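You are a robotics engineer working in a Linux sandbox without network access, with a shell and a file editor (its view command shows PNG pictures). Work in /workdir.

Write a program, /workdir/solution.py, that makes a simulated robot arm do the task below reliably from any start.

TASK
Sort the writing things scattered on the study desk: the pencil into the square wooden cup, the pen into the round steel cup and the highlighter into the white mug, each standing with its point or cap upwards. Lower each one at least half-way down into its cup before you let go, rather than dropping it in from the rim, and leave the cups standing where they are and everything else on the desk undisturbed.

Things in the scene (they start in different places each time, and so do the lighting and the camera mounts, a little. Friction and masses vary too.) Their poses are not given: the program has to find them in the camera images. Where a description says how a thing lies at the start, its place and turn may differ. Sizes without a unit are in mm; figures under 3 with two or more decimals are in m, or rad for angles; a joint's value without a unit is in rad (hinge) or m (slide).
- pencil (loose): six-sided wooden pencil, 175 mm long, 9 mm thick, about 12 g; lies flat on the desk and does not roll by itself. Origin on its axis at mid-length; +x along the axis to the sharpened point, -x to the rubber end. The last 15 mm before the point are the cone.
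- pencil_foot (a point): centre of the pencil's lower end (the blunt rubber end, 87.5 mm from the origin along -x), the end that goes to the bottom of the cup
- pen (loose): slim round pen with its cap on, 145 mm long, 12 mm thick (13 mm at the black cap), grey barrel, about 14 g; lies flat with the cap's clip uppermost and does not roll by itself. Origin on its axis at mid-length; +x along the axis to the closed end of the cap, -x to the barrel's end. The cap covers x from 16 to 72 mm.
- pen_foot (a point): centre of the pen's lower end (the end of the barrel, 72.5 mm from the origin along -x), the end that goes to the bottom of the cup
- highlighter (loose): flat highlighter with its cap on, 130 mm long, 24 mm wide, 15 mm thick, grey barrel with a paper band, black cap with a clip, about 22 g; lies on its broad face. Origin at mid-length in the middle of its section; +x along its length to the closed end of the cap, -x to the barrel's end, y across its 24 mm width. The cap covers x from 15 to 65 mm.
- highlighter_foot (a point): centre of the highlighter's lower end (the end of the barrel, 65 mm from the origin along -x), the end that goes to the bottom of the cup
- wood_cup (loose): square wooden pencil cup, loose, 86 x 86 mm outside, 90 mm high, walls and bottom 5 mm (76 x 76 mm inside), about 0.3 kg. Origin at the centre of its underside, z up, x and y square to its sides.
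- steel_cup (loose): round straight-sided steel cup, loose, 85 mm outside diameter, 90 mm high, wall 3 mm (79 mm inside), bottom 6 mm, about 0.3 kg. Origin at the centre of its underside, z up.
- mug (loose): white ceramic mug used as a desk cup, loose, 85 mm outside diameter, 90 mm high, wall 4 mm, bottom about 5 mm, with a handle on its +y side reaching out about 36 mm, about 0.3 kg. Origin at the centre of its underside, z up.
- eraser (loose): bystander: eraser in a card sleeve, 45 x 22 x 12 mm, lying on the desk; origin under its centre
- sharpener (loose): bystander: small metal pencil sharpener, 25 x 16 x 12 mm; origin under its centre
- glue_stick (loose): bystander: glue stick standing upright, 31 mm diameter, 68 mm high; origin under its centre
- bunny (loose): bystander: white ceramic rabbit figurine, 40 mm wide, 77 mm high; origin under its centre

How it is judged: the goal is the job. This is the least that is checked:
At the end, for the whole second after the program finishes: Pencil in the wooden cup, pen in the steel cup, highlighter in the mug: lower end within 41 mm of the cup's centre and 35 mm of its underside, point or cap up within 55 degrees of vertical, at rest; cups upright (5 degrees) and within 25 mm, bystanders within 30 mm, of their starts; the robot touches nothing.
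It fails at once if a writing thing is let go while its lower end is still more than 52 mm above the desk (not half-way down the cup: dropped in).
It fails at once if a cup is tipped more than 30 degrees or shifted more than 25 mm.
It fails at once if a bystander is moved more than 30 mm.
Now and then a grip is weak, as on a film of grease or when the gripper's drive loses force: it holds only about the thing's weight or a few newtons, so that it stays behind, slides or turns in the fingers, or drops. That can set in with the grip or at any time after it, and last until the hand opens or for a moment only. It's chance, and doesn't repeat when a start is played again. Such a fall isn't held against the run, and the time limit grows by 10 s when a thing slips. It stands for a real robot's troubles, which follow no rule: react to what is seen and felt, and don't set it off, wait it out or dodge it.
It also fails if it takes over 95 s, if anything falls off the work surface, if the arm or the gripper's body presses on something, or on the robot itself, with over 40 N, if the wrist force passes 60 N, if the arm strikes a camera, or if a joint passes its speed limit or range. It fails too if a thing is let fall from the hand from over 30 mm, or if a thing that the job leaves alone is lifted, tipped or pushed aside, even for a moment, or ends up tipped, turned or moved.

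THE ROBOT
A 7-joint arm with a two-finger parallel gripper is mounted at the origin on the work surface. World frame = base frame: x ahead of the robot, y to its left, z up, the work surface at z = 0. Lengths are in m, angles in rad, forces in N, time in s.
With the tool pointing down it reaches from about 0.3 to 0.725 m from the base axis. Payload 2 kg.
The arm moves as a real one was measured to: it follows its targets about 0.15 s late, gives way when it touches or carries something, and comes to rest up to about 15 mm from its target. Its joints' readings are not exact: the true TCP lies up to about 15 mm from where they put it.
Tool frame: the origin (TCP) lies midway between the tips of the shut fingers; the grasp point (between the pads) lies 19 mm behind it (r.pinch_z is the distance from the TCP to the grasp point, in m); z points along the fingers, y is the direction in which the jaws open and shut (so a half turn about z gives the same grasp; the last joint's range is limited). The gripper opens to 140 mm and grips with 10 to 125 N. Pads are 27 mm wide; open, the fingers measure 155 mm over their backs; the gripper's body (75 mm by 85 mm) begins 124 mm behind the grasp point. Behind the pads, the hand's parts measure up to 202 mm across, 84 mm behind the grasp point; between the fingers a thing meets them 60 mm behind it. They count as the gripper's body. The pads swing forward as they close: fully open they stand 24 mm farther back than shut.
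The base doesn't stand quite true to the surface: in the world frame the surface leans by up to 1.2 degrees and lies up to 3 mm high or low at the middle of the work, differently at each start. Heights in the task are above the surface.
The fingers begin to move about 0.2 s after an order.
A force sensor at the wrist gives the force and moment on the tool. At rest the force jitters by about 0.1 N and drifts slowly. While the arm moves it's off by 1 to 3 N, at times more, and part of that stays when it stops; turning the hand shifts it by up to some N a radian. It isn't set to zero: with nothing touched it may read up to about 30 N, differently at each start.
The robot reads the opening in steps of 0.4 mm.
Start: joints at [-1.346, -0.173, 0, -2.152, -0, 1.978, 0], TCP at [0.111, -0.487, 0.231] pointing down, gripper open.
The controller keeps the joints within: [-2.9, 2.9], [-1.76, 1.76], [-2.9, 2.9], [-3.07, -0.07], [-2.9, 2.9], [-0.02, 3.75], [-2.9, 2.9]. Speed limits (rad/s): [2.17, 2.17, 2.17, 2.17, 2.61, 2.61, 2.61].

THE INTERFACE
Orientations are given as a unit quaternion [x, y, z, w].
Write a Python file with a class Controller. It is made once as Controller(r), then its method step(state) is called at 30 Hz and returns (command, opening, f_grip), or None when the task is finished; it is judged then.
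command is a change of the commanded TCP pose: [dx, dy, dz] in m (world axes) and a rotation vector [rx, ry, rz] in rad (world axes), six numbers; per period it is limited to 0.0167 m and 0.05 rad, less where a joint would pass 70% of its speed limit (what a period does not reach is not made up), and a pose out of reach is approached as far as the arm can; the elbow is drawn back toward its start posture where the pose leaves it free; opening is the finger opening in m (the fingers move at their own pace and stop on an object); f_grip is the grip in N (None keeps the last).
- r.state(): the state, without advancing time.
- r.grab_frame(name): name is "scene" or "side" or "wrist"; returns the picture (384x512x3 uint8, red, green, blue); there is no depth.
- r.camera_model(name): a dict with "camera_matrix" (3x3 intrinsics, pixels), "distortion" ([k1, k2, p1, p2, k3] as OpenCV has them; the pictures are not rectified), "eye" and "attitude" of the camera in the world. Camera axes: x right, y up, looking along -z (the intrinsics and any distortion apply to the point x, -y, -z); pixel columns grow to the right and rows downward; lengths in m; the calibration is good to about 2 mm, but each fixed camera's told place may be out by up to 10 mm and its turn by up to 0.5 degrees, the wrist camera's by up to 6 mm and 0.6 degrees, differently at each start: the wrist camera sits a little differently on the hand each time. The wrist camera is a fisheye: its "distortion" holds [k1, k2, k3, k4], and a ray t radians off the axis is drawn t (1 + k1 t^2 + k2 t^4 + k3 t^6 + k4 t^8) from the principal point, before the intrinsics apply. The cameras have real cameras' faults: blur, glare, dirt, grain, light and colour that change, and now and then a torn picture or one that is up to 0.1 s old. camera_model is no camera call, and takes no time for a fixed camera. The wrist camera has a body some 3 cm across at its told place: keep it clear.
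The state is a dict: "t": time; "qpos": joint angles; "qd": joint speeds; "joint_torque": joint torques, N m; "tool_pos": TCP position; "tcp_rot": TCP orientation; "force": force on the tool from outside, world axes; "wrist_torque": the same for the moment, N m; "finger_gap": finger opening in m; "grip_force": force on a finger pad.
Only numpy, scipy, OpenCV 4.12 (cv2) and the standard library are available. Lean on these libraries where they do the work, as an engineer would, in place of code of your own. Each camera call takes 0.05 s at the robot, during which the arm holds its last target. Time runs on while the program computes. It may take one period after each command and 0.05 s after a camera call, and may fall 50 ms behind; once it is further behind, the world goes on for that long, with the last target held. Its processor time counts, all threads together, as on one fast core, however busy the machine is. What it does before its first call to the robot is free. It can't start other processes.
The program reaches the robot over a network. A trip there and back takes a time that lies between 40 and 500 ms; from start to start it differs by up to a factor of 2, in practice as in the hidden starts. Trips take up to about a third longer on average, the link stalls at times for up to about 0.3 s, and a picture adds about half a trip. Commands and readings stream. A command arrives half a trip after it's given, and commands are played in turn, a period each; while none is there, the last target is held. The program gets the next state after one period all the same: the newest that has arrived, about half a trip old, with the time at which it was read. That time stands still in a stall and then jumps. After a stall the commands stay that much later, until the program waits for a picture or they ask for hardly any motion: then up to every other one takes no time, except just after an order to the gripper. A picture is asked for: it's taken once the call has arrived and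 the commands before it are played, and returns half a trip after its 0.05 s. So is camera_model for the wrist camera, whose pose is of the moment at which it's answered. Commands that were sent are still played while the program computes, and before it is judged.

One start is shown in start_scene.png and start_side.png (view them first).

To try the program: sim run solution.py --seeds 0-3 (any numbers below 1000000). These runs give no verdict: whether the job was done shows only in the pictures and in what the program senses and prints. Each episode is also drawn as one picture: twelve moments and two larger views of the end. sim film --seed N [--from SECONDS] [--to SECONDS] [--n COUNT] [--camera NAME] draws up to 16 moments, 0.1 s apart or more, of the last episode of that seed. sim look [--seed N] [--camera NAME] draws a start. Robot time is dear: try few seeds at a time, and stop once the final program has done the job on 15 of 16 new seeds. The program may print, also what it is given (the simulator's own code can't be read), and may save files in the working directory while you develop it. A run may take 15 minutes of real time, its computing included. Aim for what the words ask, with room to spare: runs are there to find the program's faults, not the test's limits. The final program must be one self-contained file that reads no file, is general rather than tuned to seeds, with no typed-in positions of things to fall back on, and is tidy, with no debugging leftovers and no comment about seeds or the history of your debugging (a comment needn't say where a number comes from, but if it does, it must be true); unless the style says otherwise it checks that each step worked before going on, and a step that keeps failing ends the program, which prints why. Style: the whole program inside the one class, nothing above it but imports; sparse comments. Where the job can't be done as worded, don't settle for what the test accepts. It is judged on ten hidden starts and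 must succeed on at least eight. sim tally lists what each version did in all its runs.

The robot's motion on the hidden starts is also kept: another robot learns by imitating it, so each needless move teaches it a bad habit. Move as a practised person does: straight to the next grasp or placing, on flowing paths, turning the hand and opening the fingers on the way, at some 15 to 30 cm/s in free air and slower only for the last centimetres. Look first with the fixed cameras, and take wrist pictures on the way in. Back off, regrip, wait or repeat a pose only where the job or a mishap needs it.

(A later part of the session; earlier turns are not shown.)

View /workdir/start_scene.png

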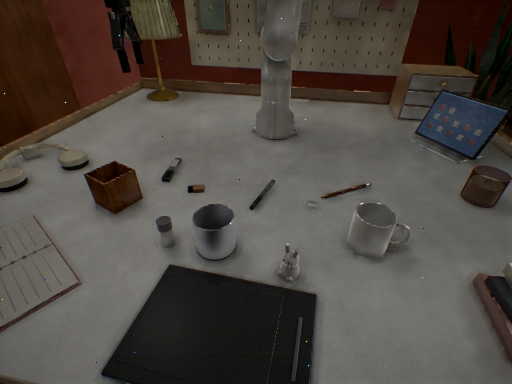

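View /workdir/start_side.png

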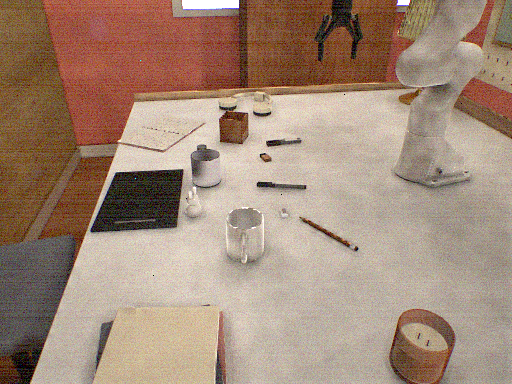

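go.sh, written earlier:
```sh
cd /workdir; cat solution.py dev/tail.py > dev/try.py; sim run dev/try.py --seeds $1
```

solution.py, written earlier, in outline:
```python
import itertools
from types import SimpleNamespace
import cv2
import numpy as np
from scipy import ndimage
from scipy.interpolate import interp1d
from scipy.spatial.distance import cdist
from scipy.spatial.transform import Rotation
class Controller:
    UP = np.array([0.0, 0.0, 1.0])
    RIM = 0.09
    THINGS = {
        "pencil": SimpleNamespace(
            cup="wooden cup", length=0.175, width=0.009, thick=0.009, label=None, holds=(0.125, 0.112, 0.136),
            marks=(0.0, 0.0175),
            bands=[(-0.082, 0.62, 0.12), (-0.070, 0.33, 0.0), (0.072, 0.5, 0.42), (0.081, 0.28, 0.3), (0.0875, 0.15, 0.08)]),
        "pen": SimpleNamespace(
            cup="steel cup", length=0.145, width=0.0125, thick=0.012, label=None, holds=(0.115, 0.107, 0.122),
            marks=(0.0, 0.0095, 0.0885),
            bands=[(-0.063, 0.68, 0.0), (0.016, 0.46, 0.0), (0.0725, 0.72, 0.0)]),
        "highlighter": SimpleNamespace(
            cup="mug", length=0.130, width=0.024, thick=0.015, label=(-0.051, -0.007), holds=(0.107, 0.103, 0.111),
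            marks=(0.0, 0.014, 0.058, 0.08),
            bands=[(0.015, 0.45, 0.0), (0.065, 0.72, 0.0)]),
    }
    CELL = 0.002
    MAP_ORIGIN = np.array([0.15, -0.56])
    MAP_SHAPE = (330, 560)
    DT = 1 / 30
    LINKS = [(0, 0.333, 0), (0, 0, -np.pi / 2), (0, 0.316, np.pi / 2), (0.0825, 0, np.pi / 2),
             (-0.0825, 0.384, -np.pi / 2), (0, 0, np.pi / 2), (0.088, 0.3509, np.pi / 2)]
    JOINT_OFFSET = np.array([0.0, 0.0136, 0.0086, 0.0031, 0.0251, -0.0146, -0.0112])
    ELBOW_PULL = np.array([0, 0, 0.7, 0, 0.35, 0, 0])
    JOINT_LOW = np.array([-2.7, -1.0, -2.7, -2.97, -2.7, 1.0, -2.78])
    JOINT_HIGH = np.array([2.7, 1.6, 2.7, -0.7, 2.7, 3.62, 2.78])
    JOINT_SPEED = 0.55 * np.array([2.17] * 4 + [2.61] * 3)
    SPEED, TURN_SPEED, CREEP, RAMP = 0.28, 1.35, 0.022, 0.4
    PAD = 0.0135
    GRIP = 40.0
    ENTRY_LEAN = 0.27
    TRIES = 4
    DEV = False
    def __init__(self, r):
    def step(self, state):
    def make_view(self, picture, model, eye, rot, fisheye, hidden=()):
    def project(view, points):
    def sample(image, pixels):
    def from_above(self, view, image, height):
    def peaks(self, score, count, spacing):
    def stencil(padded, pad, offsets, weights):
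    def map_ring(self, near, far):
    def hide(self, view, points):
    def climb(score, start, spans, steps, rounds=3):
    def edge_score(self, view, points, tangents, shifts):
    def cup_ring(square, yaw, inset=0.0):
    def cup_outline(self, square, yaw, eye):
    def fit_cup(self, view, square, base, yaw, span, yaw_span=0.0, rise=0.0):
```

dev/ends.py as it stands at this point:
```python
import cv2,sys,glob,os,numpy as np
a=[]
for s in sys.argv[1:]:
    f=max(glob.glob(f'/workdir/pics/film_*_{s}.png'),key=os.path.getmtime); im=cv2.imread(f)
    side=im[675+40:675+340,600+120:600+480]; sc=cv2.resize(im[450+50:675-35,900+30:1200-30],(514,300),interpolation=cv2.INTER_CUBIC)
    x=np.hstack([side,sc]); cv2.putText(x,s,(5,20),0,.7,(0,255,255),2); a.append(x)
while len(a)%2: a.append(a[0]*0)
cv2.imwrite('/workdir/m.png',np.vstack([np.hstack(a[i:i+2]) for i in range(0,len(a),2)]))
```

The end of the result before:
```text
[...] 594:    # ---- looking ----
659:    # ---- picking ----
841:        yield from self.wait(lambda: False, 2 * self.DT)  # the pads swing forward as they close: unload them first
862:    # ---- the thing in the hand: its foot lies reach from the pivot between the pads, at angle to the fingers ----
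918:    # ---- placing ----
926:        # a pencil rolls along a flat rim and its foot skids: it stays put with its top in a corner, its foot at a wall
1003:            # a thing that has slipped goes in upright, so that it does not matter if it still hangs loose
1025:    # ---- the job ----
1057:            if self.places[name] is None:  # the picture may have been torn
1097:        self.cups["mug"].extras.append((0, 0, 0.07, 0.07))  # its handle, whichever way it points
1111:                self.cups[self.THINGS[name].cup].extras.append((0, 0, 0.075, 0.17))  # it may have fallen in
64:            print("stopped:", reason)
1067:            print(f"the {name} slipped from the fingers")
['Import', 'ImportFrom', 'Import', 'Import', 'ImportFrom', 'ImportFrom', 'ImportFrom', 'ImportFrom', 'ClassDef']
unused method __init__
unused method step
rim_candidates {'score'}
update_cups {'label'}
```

```bash
cd /workdir; cat > dev/diff.py <<'EOF'
import sys,subprocess,cv2,numpy as np,os
T=[]
for s in sys.argv[1:]:
    ims=[]
    for tag,t in(('begin','0'),('end','95')):
        f=f'/workdir/dev/data/{tag}_{s}_scene.png'
        if not os.path.exists(f):
            o=subprocess.run(['sim','film','--seed',s,'--from',t,*(['--to','0'] if t=='0' else []),'--n','1','--camera','scene'],capture_output=True,text=True)
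            cv2.imwrite(f,cv2.imread(o.stdout.split()[-1])[:450,:600])
        g=cv2.imread(f,0).astype(np.float32)[150:350,80:520]; ims.append(g/np.median(g)*170)
    t=np.clip(np.dstack([ims[1],ims[1],ims[0]]),0,255).astype(np.uint8); cv2.putText(t,s,(5,20),0,.7,(0,255,255),2); T.append(t)
while len(T)%4: T.append(T[0]*0)
cv2.imwrite('/workdir/m.png',np.vstack([np.hstack(T[i:i+4]) for i in range(0,len(T),4)]))
EOF
python3 dev/diff.py $(seq 100 115)
```

View /workdir/m.png

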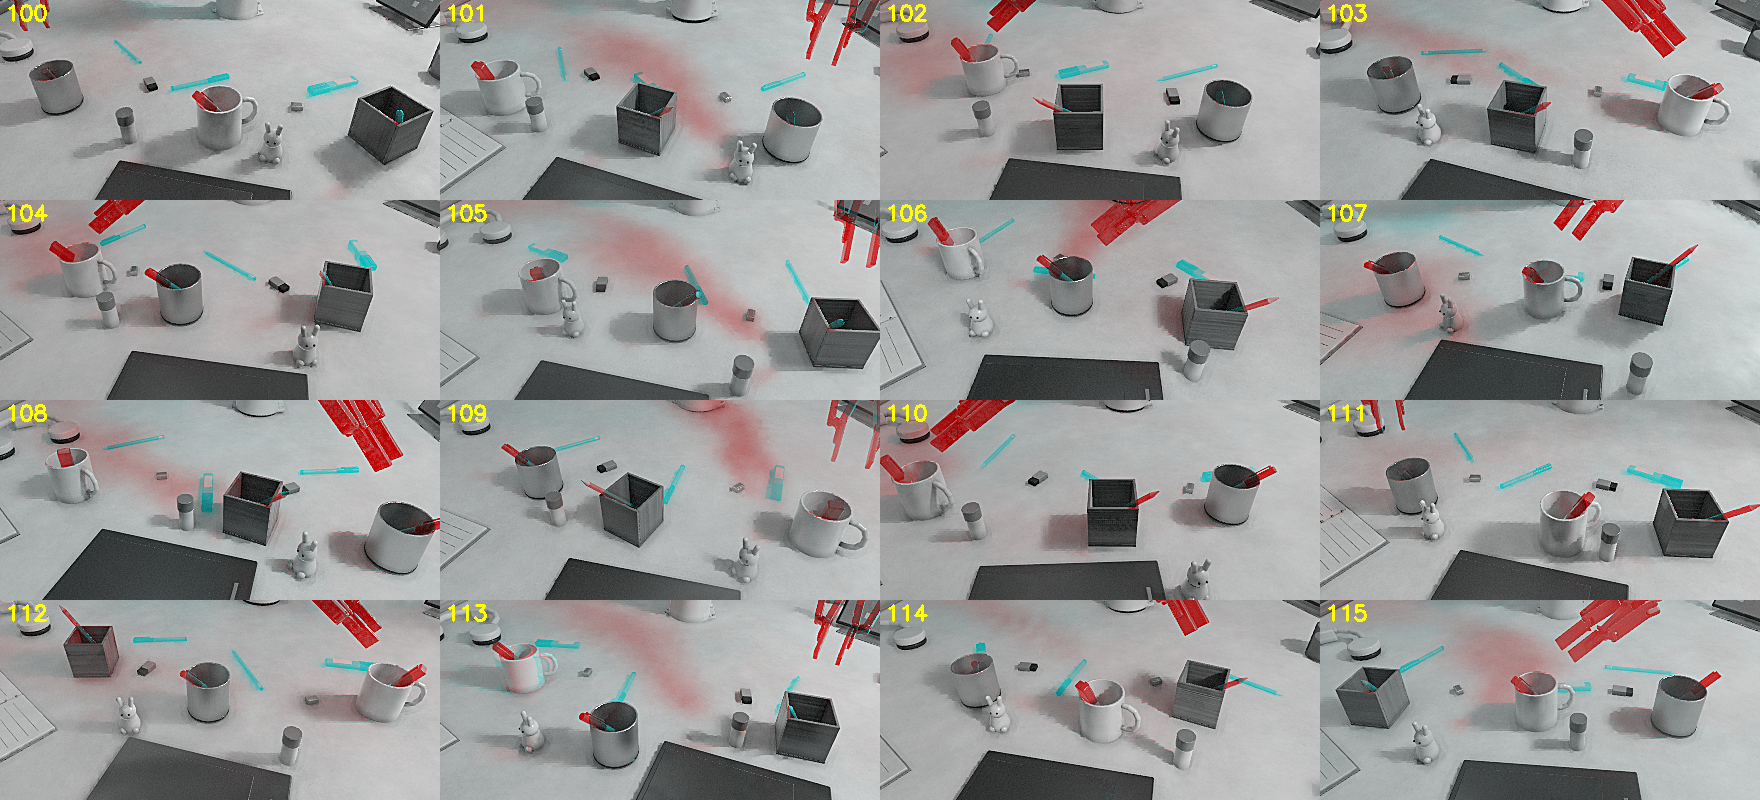

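```bash
cd /workdir; sim film --seed 113 --from 3 --to 15 --n 16 --camera scene; sim film --seed 113 --from 3 --to 15 --n 16 --camera wrist
```

```text
picture: /workdir/pics/part_45_113.png
picture: /workdir/pics/part_46_113.png
```

View /workdir/pics/part_45_113.png

View /workdir/pics/part_46_113.png

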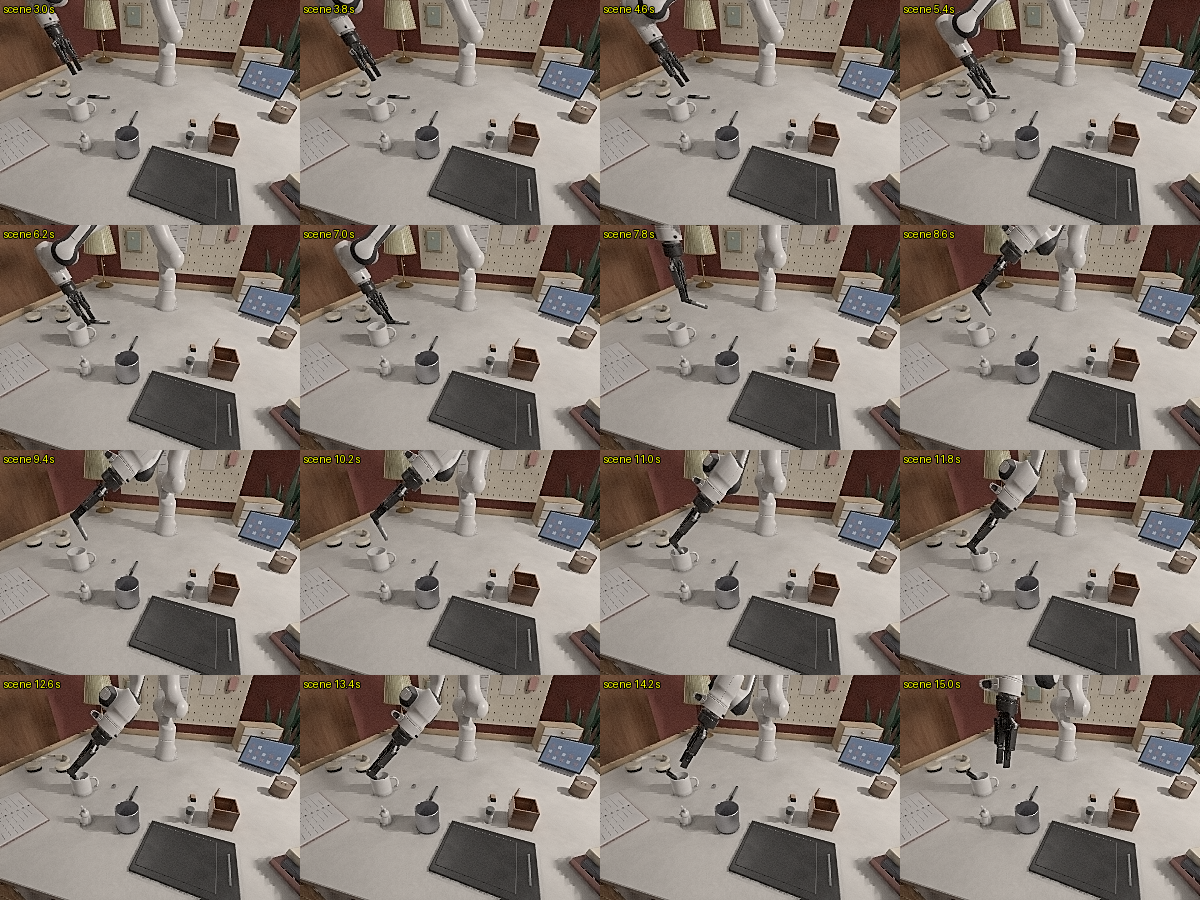

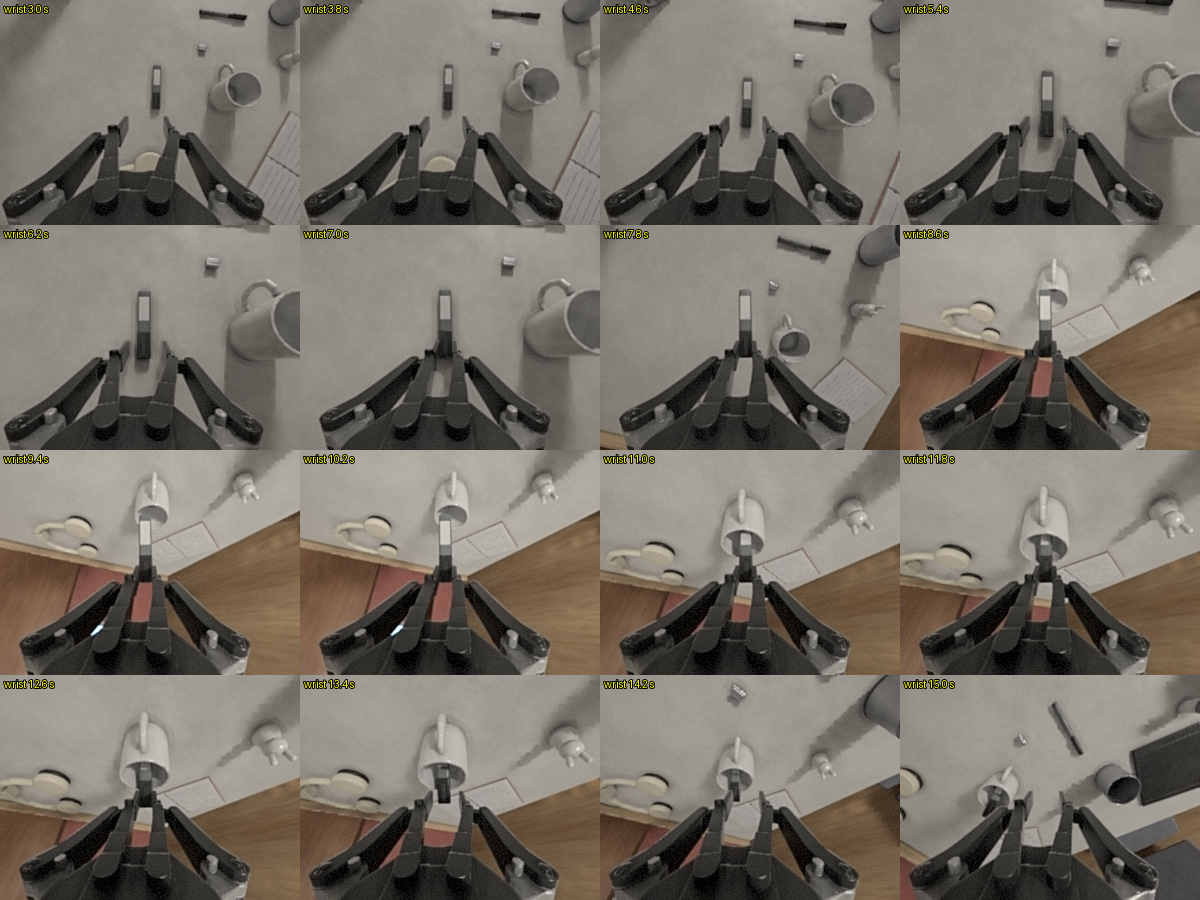

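```bash
cd /workdir; cat > dev/zoom.py <<'EOF'
import sys,subprocess,cv2,numpy as np
s,cam,x,y,w=sys.argv[1],sys.argv[2],*map(int,sys.argv[3:6]); T=[]
for t in sys.argv[6:]:
    o=subprocess.run(['sim','film','--seed',s,'--from',t,'--to',t,'--n','1','--camera',cam],capture_output=True,text=True)
    im=cv2.resize(cv2.imread(o.stdout.split()[-1])[y:y+w,x:x+w],(400,400),interpolation=cv2.INTER_CUBIC); cv2.putText(im,t,(5,20),0,.7,(0,255,255),2); T.append(im)
while len(T)%4: T.append(T[0]*0)
cv2.imwrite('/workdir/m.png',np.vstack([np.hstack(T[i:i+4]) for i in range(0,len(T),4)]))
EOF
python3 dev/zoom.py 113 scene 105 115 140 9.6 10.4 10.6 10.8 11.0 11.3 12.0 12.8
```

View /workdir/m.png

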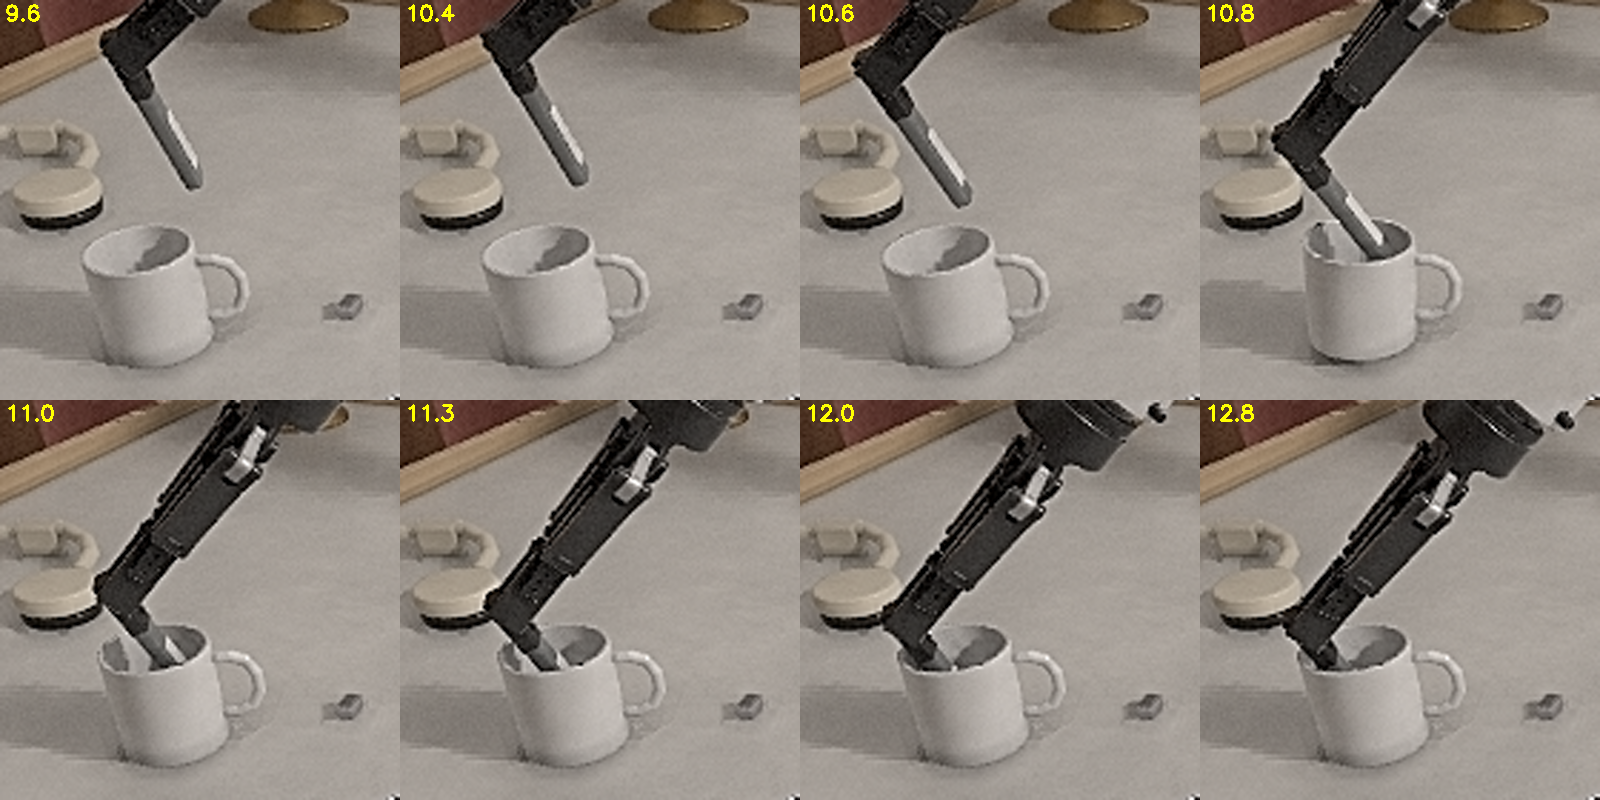

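```bash
cd /workdir; sed -i 's/TOP=True/TOP=False/' dev/tail.py; bash dev/go.sh 113; cat dev/show.py
```

```text
seed 113: ran (39.78 s, 0.92 s of it while the program computed)
  peaks (forces smoothed over 0.04 s; joint_speed as a share of its limit): {'wrist_N': 14.01, 'joint_speed': 0.62}
  printed:
    1.4 approach ['highlighter', ([ 0.366, -0.436, 0.114, -1.418, -0.42 , 0.  ]), 1.447]
    3.6 cup ['mug', ([2.25, 3.75, 0. ]), 0.603, 0.0]
    3.6 sight ['highlighter', ([-2.674, 11.13 , 0.  ]), -0.019, 0.825, 0.542, [0.871, 0.394], 2.211]
    3.6 grasp [[0.107, 0.42, -1.437], [0.029, 0.029], 0.493]
    5.7 touch [([ 2.099, -1.82 , -3.527,  7.057, -5.501, -11.425])]
    6.4 closed [21.712, 41.087, ([ 7.312, -3.716, -1.237, 3.755, -2.007, -2.578])]
    6.4 carry [([ 0.534, -0.313, 0.242, -1.066, 0.879, 0.  ]), [0.18, None], 3.72]
    8.9 cup ['mug', ([ 3.75, -1.5 , 0. ]), 0.418, 0.0]
    8.9 held ['highlighter', ([0.05 , 0.  , 0.003]), 3.721]
    11.0 bottom [([ 7.591, -5.114, 6.081]), ([ 1.262, -0.96 , -0.793]), 0.022]
    11.6 approach ['pen', ([ 0.603, -0.075, 0.112, 0.026, -0.3 , 0.  ]), 3.295]
    15.4 sight ['pen', ([-7.185, 6.939, 0.  ]), 0.009, 0.779, 0.747, [0.866, 0.779], 1.555]
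    15.4 grasp [[0.115, 0.42, 0.035], [0.023, 0.013], 0.833]
    18.1 touch [([ 1.134,  0.312, -0.151,  6.608, -12.197, 19.349])]
    18.6 closed [8.464, 35.749, ([ 1.829, -1.934,  0.939,  7.093, -10.682, 14.006])]
    18.6 carry [([ 0.676, -0.041, 0.247, 0.474, 0.87 , 0.  ]), [0.18, None], 3.67]
    21.3 cup ['steel cup', ([2.25, 9.75, 0. ]), 0.656, 0.0]
    21.3 held ['pen', ([0.05 , 0.003, 0.  ]), 2.694]
    23.4 bottom [([7.514, 4.909, 3.581]), ([-0.933, -0.56 , 0.952]), 0.008]
    23.9 approach ['pencil', ([ 0.499, 0.268, 0.112, -0.349, -0.3 , 0.  ]), 4.967]
    27.5 sight ['pencil', ([0.038, 5.953, 0.  ]), -0.009, 0.832, 0.83, [0.6, 0.542], 0.365]
    27.5 grasp [[0.125, 0.3, -0.358], [0.011, 0.022], 0.941]
    29.9 touch [([ 0.493,  0.491,  3.082, -6.278, -2.385, -23.779])]
    30.7 closed [5.52, 40.349, ([ 2.217,  3.277,  3.874, -10.297, -0.889, -17.72 ])]
    30.7 carry [([ 0.557, 0.315, 0.256, -0.38 , 1.  , 0.  ]), [0.34, None], 4.3]
    33.6 cup ['wooden cup', ([1.5 , 6.75, 0. ]), 0.542, 0.0]
    33.6 held ['pencil', ([ 0.15 , 0.  , -0.003]), 2.791]
    34.1 held2 [([ 0.15 , 0.033, -0.003]), 0.817]
    34.1 held2 [([ 0.  , 0.005, -0.003]), 0.778]
    34.1 held3 [([ 0.  , 0.005, -0.003]), 7.612]
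    36.6 bottom [([0.959, 1.977, 3.354]), ([ 1.506, 0.602, -2.356]), 0.006]
    done at 38.2
    key 1419126
seed 113 drawn, picture: /workdir/pics/film_54_113.png
1 run
import sys,pickle,glob,os,cv2,numpy as np
from types import SimpleNamespace
fs=[f'dev/data/r_{k}.pkl' for k in sys.argv[1:]]
a=[]
for f in fs:
    log,notes=pickle.load(open(f,'rb'))
    w=[n for n in notes if n[0]=='wrist'][1:]
    for n in w:
        im=n[1][0][:,:,::-1].copy(); im=np.clip(im*(200/np.percentile(im,95)),0,255).astype('u1'); cv2.putText(im,'%s %.1f'%(f[11:15],n[2]['t']),(5,15),0,.5,(0,0,255)); a.append(im)
    fx=[n for n in notes if n[0]=='fixed']
    if len(fx)>1: a+= [s[0][:,:,::-1] for s in fx[-1][1][0]]
while len(a)%4: a.append(a[0]*0)
cv2.imwrite('m.png',np.vstack([np.hstack(a[i:i+4]) for i in range(0,len(a),4)]))
```

```bash
cd /workdir; cp m.png dev/orig113.png; python3 dev/zoom.py 113 scene 105 115 140 9.0 9.3 9.5 9.7 9.9 10.2 10.6 11.0; python3 - <<'EOF'
import pickle,glob,numpy as np
from types import SimpleNamespace
np.set_printoptions(precision=3,suppress=True)
for f in sorted(glob.glob('/workdir/dev/data/r_*.pkl')):
    log,notes=pickle.load(open(f,'rb'))
    print(f[-11:])
    for n in notes:
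        if n[0] in('held','held2','held3'): print('   ',n[0],n[1])
EOF
```

View /workdir/m.png

```text
1087794.pkl
    held ('pencil', array([0.05, 0.  , 0.  ]), np.float32(3.642176))
    held2 (array([0.05 , 0.008, 0.   ]), np.float32(0.8090987))
    held2 (array([0.   , 0.003, 0.   ]), np.float32(0.74644446))
    held3 (array([0.05, 0.  , 0.  ]), np.float32(8.257303))
    held ('highlighter', array([ 0.05 ,  0.003, -0.003]), np.float32(3.5271716))
    held2 (array([-0.05 ,  0.025, -0.003]), np.float32(0.7896439))
    held2 (array([-0.05 ,  0.005, -0.003]), np.float32(0.6339062))
    held3 (array([ 0.   ,  0.005, -0.003]), np.float32(7.0937996))
    held ('pen', array([0.   , 0.003, 0.   ]), np.float32(3.36386))
    held2 (array([0.  , 0.01, 0.  ]), np.float32(0.47440162))
    held2 (array([-0.25, -0.01,  0.  ]), np.float32(0.3934905))
    held3 (array([0.   , 0.003, 0.   ]), np.float32(4.032985))
1106848.pkl
    held ('pencil', array([ 0.   , -0.003,  0.003]), np.float32(3.2088873))
    held ('pen', array([0.1  , 0.   , 0.003]), np.float32(3.3793514))
    held ('highlighter', array([ 0.05 , -0.003,  0.006]), np.float32(4.1303434))
1179024.pkl
    held ('pen', array([-0.05,  0.  ,  0.  ]), np.float32(3.5972998))
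    held ('pencil', array([0.   , 0.003, 0.   ]), np.float32(3.2682455))
    held ('highlighter', array([0.05 , 0.005, 0.006]), np.float32(4.6356826))
1183841.pkl
    held ('highlighter', array([ 0.05 ,  0.005, -0.003]), np.float32(3.8334255))
    held2 (array([-0.05 ,  0.005, -0.003]), np.float32(0.78026634))
    held2 (array([-0.7  ,  0.025,  0.003]), np.float32(0.350794))
    held3 (array([ 0.05 ,  0.005, -0.003]), np.float32(6.309109))
    held ('pencil', array([0.   , 0.003, 0.   ]), np.float32(3.7749434))
    held2 (array([0.05 , 0.033, 0.   ]), np.float32(0.34051824))
    held2 (array([-0.95 ,  0.025,  0.006]), np.float32(0.37261763))
    held3 (array([0.05, 0.  , 0.  ]), np.float32(3.862006))
    held ('pen', array([0.05 , 0.005, 0.   ]), np.float32(3.025371))
    held2 (array([-0.05,  0.01,  0.  ]), np.float32(0.7285806))
    held2 (array([0.   , 0.033, 0.   ]), np.float32(0.35210916))
    held3 (array([0.   , 0.008, 0.   ]), np.float32(5.182453))
1209020.pkl
    held ('highlighter', array([0.05 , 0.003, 0.   ]), np.float32(0.7189596))
    held2 (array([0.  , 0.01, 0.  ]), np.float32(0.7428218))
    held2 (array([-1.45 ,  0.01 ,  0.006]), np.float32(0.5558))
    held3 (array([0.   , 0.003, 0.   ]), np.float32(2.5202878))
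    held ('pencil', array([ 0.   , -0.003,  0.003]), np.float32(2.8767233))
    held ('pen', array([0., 0., 0.]), np.float32(2.516658))
1221262.pkl
    held ('pencil', array([0.05, 0.  , 0.  ]), np.float32(3.0416064))
    held2 (array([ 0.05 , -0.003,  0.   ]), np.float32(0.57551515))
    held2 (array([-1.05 ,  0.03 ,  0.009]), np.float32(0.24695471))
    held3 (array([0.05, 0.  , 0.  ]), np.float32(4.435441))
    held ('pen', array([-0.05,  0.  ,  0.  ]), np.float32(2.4283576))
    held2 (array([-0.05,  0.  ,  0.  ]), np.float32(0.8922317))
    held2 (array([-0.05 ,  0.003,  0.   ]), np.float32(0.4232611))
    held3 (array([-0.05,  0.  ,  0.  ]), np.float32(6.3041787))
    held ('highlighter', array([0.05 , 0.003, 0.   ]), np.float32(3.5467176))
    held2 (array([0.   , 0.013, 0.   ]), np.float32(0.8176102))
    held2 (array([0.   , 0.003, 0.   ]), np.float32(0.7130412))
    held3 (array([0.   , 0.005, 0.   ]), np.float32(8.075928))
1312999.pkl
    held ('pencil', array([-0.45 , -0.003,  0.006]), np.float32(1.7084767))
    held2 (array([-1.6  ,  0.033, -0.009]), np.float32(0.637394))
    held2 (array([-0.7  , -0.003,  0.009]), np.float32(0.34850264))
    held3 (array([-0.7  ,  0.   ,  0.009]), np.float32(3.1735432))
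    held ('pencil', array([0.05 , 0.008, 0.009]), np.float32(1.800032))
    held ('highlighter', array([-0.25 ,  0.003,  0.   ]), np.float32(3.6210036))
    held2 (array([-0.35,  0.  ,  0.  ]), np.float32(0.8649835))
    held2 (array([ 0.15 ,  0.003, -0.003]), np.float32(0.42993665))
    held3 (array([-0.25 ,  0.003,  0.   ]), np.float32(6.6164193))
    held ('pen', array([-0.4  , -0.003, -0.006]), np.float32(1.8378836))
    held2 (array([-0.65 ,  0.013, -0.006]), np.float32(0.7377225))
    held2 (array([-0.15 ,  0.013, -0.009]), np.float32(0.8194897))
    held3 (array([-0.6  ,  0.013, -0.006]), np.float32(4.2040954))
    held ('pen', array([ 0.   ,  0.003, -0.006]), np.float32(2.215779))
1371332.pkl
    held ('highlighter', array([0.05 , 0.   , 0.003]), np.float32(3.5218215))
    held ('pencil', array([0.   , 0.007, 0.003]), np.float32(3.7964175))
    held ('pen', array([0.   , 0.003, 0.   ]), np.float32(3.1701531))
1410988.pkl
    held ('pencil', array([ 0.   , -0.003,  0.003]), np.float32(3.104374))
    held ('highlighter', array([ 0.   ,  0.003, -0.006]), np.float32(3.0055416))
    held ('pen', array([ 0.05 , -0.003,  0.   ]), np.float32(2.3091228))
1419126.pkl
    held ('highlighter', array([0.05 , 0.   , 0.003]), np.float32(3.7210522))
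    held ('pen', array([0.05 , 0.003, 0.   ]), np.float32(2.6937509))
    held ('pencil', array([ 0.15 ,  0.   , -0.003]), np.float32(2.7912462))
    held2 (array([ 0.15 ,  0.033, -0.003]), np.float32(0.81746536))
    held2 (array([ 0.   ,  0.005, -0.003]), np.float32(0.77836114))
    held3 (array([ 0.   ,  0.005, -0.003]), np.float32(7.6121216))
1464227.pkl
    held ('pen', array([-0.05,  0.  ,  0.  ]), np.float32(2.6927905))
    held2 (array([0.15 , 0.022, 0.   ]), np.float32(0.70942265))
    held2 (array([-1.65 , -0.01 , -0.009]), np.float32(0.19750403))
    held3 (array([ 0.   , -0.003,  0.   ]), np.float32(4.434713))
    held ('pencil', array([0., 0., 0.]), np.float32(3.124543))
    held2 (array([ 0.15 ,  0.03 , -0.003]), np.float32(0.8312756))
    held2 (array([-0.15, -0.01,  0.  ]), np.float32(0.33606586))
    held3 (array([0., 0., 0.]), np.float32(5.71216))
    held ('highlighter', array([0.   , 0.   , 0.003]), np.float32(4.4876995))
    held2 (array([ 0.   , -0.005,  0.003]), np.float32(0.7881003))
    held2 (array([0.   , 0.   , 0.003]), np.float32(0.68125))
    held3 (array([0.   , 0.   , 0.003]), np.float32(8.813982))
1465299.pkl
    held ('pen', array([-0.55 ,  0.007,  0.   ]), np.float32(1.7814003))
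    held2 (array([-0.6,  0. ,  0. ]), np.float32(0.91376454))
    held2 (array([-0.65 ,  0.005,  0.   ]), np.float32(0.814781))
    held3 (array([-0.6,  0. ,  0. ]), np.float32(7.2206745))
    held ('pen', array([0.  , 0.01, 0.  ]), np.float32(1.8931403))
    held ('pencil', array([0., 0., 0.]), np.float32(1.3464042))
    held2 (array([-0.3  , -0.003,  0.003]), np.float32(0.6896966))
    held2 (array([-0.55 ,  0.003,  0.   ]), np.float32(0.6788627))
    held3 (array([-0.55,  0.  ,  0.  ]), np.float32(3.782053))
    held ('highlighter', array([0.   , 0.005, 0.003]), np.float32(4.031914))
1485763.pkl
    held ('pencil', array([0.05, 0.  , 0.  ]), np.float32(3.5193663))
    held ('pen', array([ 0.05 ,  0.008, -0.003]), np.float32(3.029079))
    held ('highlighter', array([ 0.   ,  0.   , -0.003]), np.float32(4.860413))
```

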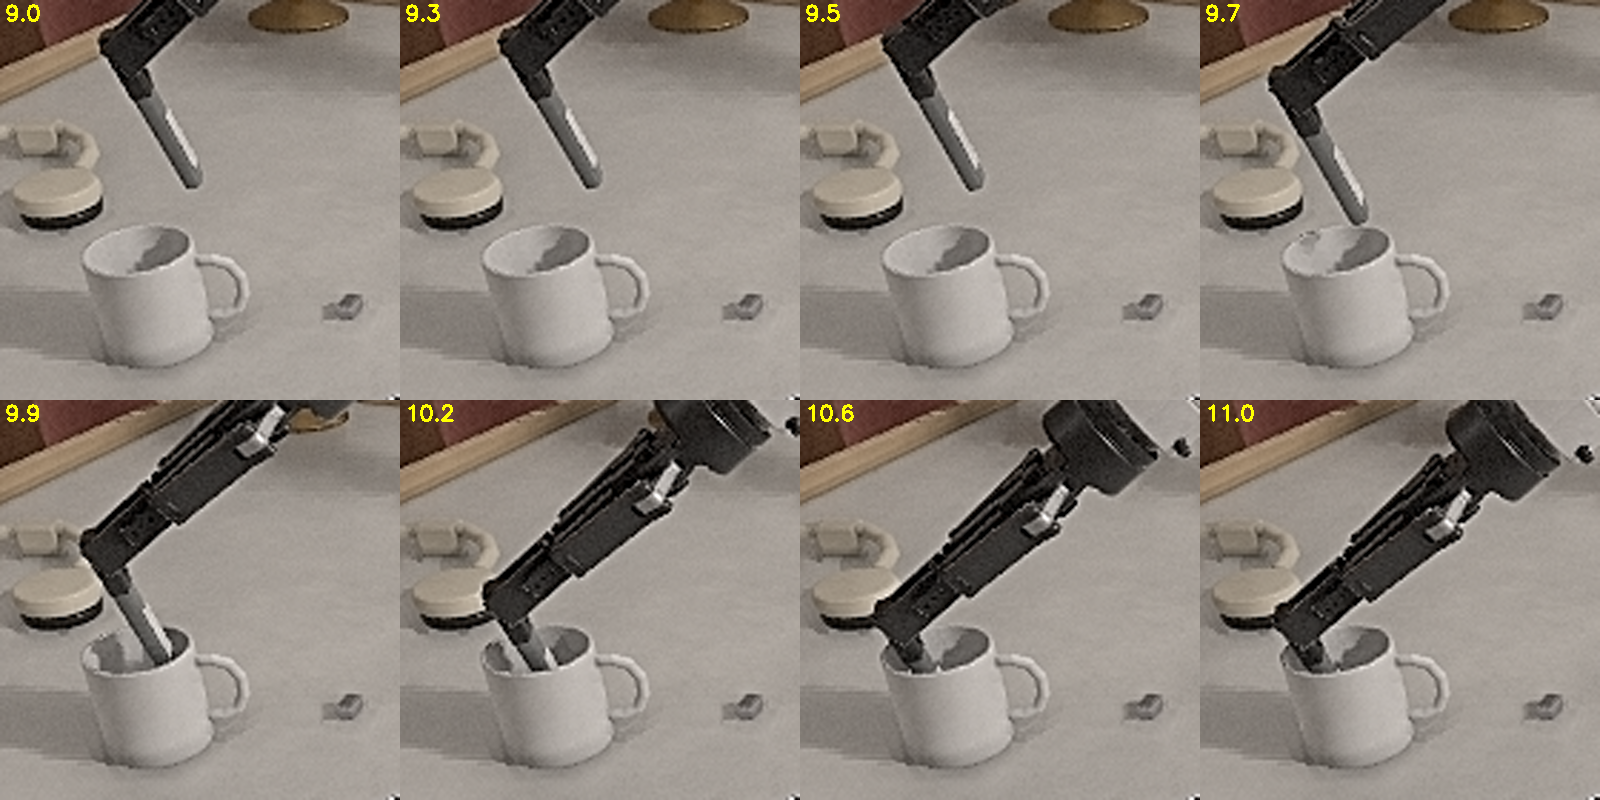

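```bash
cd /workdir; cat > dev/entry.py <<'EOF'
import pickle,glob,sys,numpy as np
sys.path.insert(0,'/workdir')
from solution import Controller
from types import SimpleNamespace
np.set_printoptions(precision=0,suppress=True,linewidth=200)
c=Controller(None)
for k in sys.argv[1:]:
    log,notes=pickle.load(open(f'/workdir/dev/data/r_{k}.pkl','rb'))
    for n in notes:
        if n[0]=='hold': name,hold=n[1]; t0=n[2]['t']
        if n[0] in('held','held3'): d=n[1][-2]
        if n[0]=='bottom':
            h=SimpleNamespace(**vars(hold)); h.angle+=d[0]; h.reach+=d[1]; h.aside=d[2]
            foot=c.foot(h); c.sense(n[2]); yaw=n[3][3]
            spot=c.at+c.rot@foot-[a for a in n[1] if np.ndim(a)][0]/1000
            F=c.heading(yaw+np.array([0,np.pi/2])); rows=[]
            for st,pose,trim,op in log:
                if t0<=st['t']<=n[2]['t']:
                    c.sense(st); p=c.at+c.rot@foot-spot; rows.append([st['t'],*(F@p),p[2]])
            r=np.array(rows); z=np.array([.13,.115,.1,.09,.07,.04,.02]); r=r[::-1]; zz=np.maximum.accumulate(r[:,3])
            off=-22 if name=='pencil' else -14
            print(k,name[:5].ljust(5),'along',np.interp(z,zz,r[:,1])*1e3+off,'side',np.interp(z,zz,r[:,2])*1e3,'v@rim %.2f'%(.02/np.diff(np.interp([.1,.08],zz,r[:,0]))[0]))
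EOF
python3 dev/entry.py 1419126 1106848 1179024 1209020 1371332 1410988 1485763
```

```text
1419126 highl along [-32. -26. -24. -24. -23. -23. -13.] side [-2. -2. -2. -1. -0.  2.  4.] v@rim 0.24
1419126 pen   along [-34. -20. -16. -15. -15. -17. -15.] side [  8.  12.  13.  12.   9.  -0. -12.] v@rim 0.24
1419126 penci along [-56. -22. -18. -17. -18. -15. -16.] side [ 8.  2.  0. -0. -0.  5.  9.] v@rim 0.23
1106848 penci along [-31. -23. -22. -23. -24. -18. -16.] side [ 9.  8.  7.  6.  6.  8. 12.] v@rim 0.24
1106848 pen   along [-34. -25. -21. -20. -18. -17.  -9.] side [-10.  -8.  -8.  -7.  -5.  -1.   5.] v@rim 0.23
1106848 highl along [-30. -23. -20. -20. -19. -19. -12.] side [-8. -8. -8. -7. -6. -2.  5.] v@rim 0.24
1179024 pen   along [-21. -16. -15. -15. -17. -19. -12.] side [-4. -4. -6. -6. -6. -5.  4.] v@rim 0.24
1179024 penci along [-27. -14. -12. -12. -12. -14. -22.] side [-18. -22. -23. -22. -19. -10.  -4.] v@rim 0.21
1179024 highl along [-37. -24. -21. -20. -19. -18. -10.] side [-10.  -8.  -7.  -7.  -6.  -3.   5.] v@rim 0.24
1209020 highl along [-19. -10.  -7.  -8. -10. -16. -13.] side [-11. -11. -10.  -9.  -8.  -5.   3.] v@rim 0.24
1209020 penci along [-36. -29. -28. -29. -26. -16. -13.] side [-21. -18. -15. -12.  -8.  -7.  -3.] v@rim 0.21
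1209020 pen   along [-28. -17. -15. -16. -18. -20. -11.] side [13. 12. 10.  9.  4. -3. -5.] v@rim 0.24
1371332 highl along [-25. -15. -13. -12. -12. -14. -11.] side [-3. -6. -8. -8. -9. -8.  1.] v@rim 0.22
1371332 penci along [-50. -30. -27. -27. -25. -19. -15.] side [-33. -26. -24. -23. -18.  -6.   5.] v@rim 0.23
1371332 pen   along [-34. -21. -17. -17. -18. -18. -11.] side [-6. -7. -7. -6. -5. -2.  5.] v@rim 0.25
1410988 penci along [-27. -17. -15. -16. -16. -12. -19.] side [-8. -2.  0.  2.  2. -2. -7.] v@rim 0.23
1410988 highl along [-26. -22. -22. -23. -24. -26. -19.] side [10.  7.  5.  3.  2. -1. -8.] v@rim 0.28
1410988 pen   along [-27. -22. -20. -20. -21. -21. -13.] side [ 6.  4.  2.  0. -3. -8. -7.] v@rim 0.25
1485763 penci along [-34. -25. -23. -22. -18. -11. -17.] side [-6. -5. -5. -5. -4. -4. -7.] v@rim 0.21
1485763 pen   along [-30. -16. -12. -11. -11. -14. -13.] side [11. 15. 15. 15. 13. 10. -1.] v@rim 0.24
1485763 highl along [-24. -13. -10. -11. -12. -15. -14.] side [-2. -5. -7. -7. -7. -8.  3.] v@rim 0.23
```

```bash
cd /workdir; cat > dev/fric.py <<'EOF'
import pickle,glob,sys,numpy as np
sys.path.insert(0,'/workdir')
from solution import Controller
from scipy.spatial.transform import Rotation as R
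from scipy.interpolate import interp1d
np.set_printoptions(precision=1,suppress=True,linewidth=200)
c=Controller(None); ALL=[]
for k in sys.argv[1:]:
    log,notes=pickle.load(open(f'/workdir/dev/data/r_{k}.pkl','rb'))
    t=np.array([l[0]['t'] for l in log]); q=np.array([l[0]['qpos'] for l in log]); qd=np.array([l[0]['qd'] for l in log])
    F,J,_=c.kinematics(q+c.JOINT_OFFSET); P=np.array([l[1] for l in log]); P[:,:3]+=np.array([l[2] for l in log])
    spans=[]
    for n in notes:
        if n[0] in('hold','grasp'): t0=n[2]['t']
        if n[0] in('bottom','touch'): spans.append((n[0],np.flatnonzero((t>t0)&(t<n[2]['t']-.15))))
    best=None
    for lag in np.arange(2,24,1.):
        A=[];B=[];K=[]
        for kind,idx in spans:
            idx=idx[idx>idx[0]+lag+3]; p=interp1d(np.arange(len(P)),P,axis=0)(idx-lag)
            e=np.hstack([F[idx,:3,3]-p[:,:3],.25*R.from_matrix(F[idx,:3,:3]@c.attitude(p).transpose(0,2,1)).as_rotvec()])
            Jw=J[idx]*np.array([1,1,1,.25,.25,.25])[:,None]
            A.append(-Jw*np.tanh(qd[idx]/.02)[:,None]); B.append(e)
        A=np.concatenate(A);B=np.concatenate(B); w=np.linalg.lstsq(A.reshape(-1,7),B.ravel(),rcond=None)[0]; r=B-A@w
        if best is None or r.std()<best[0]: best=(r.std(),lag,w,B,r,A)
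    print(k,'lag',best[1],'delta mrad',best[2]*1e3,'rms before',np.sqrt((best[3]**2).mean(0))*1e3,'after',np.sqrt((best[4]**2).mean(0))*1e3)
EOF
python3 dev/fric.py 1419126 1106848 1179024 1209020 1371332 1410988 1485763
```

```text
1419126 lag 11.0 delta mrad [-1.   1.6 -1.   7.1 18.3 17.8 26.5] rms before [6.9 5.  4.2 4.4 4.1 3.4] after [5.  2.7 4.4 3.  2.2 1.9]
1106848 lag 11.0 delta mrad [-0.9  0.2 -2.   6.2 25.4 17.6 31.7] rms before [8.8 4.  5.3 2.9 5.4 3.5] after [3.5 3.7 4.8 2.  2.3 2.7]
1179024 lag 11.0 delta mrad [ 3.4 -0.5  2.1  4.6 19.  20.3 26.2] rms before [8.1 5.4 6.9 4.2 4.6 3.5] after [4.7 2.9 7.2 2.6 2.5 2.5]
1209020 lag 10.0 delta mrad [-0.6  0.1 -1.6  6.5 22.6 21.7 26.9] rms before [7.9 5.1 5.2 3.  5.8 3.2] after [3.2 3.3 4.8 2.2 2.1 2. ]
1371332 lag 12.0 delta mrad [ 1.3  1.8  3.5  8.4 18.4 22.5 23.4] rms before [9.  4.3 6.7 3.6 5.1 2.4] after [4.1 2.3 7.  1.7 2.1 1.7]
1410988 lag 11.0 delta mrad [ 0.5 -1.4 -0.3  4.9 14.9 18.  23.4] rms before [6.9 4.8 4.5 4.2 4.5 2.8] after [4.4 2.9 4.7 2.4 3.  2. ]
1485763 lag 12.0 delta mrad [-0.1 -5.2 -0.6  7.5 17.2 14.4 20.1] rms before [7.6 6.7 8.4 3.8 5.6 3.6] after [3.2 4.7 7.7 2.5 2.7 3. ]
```

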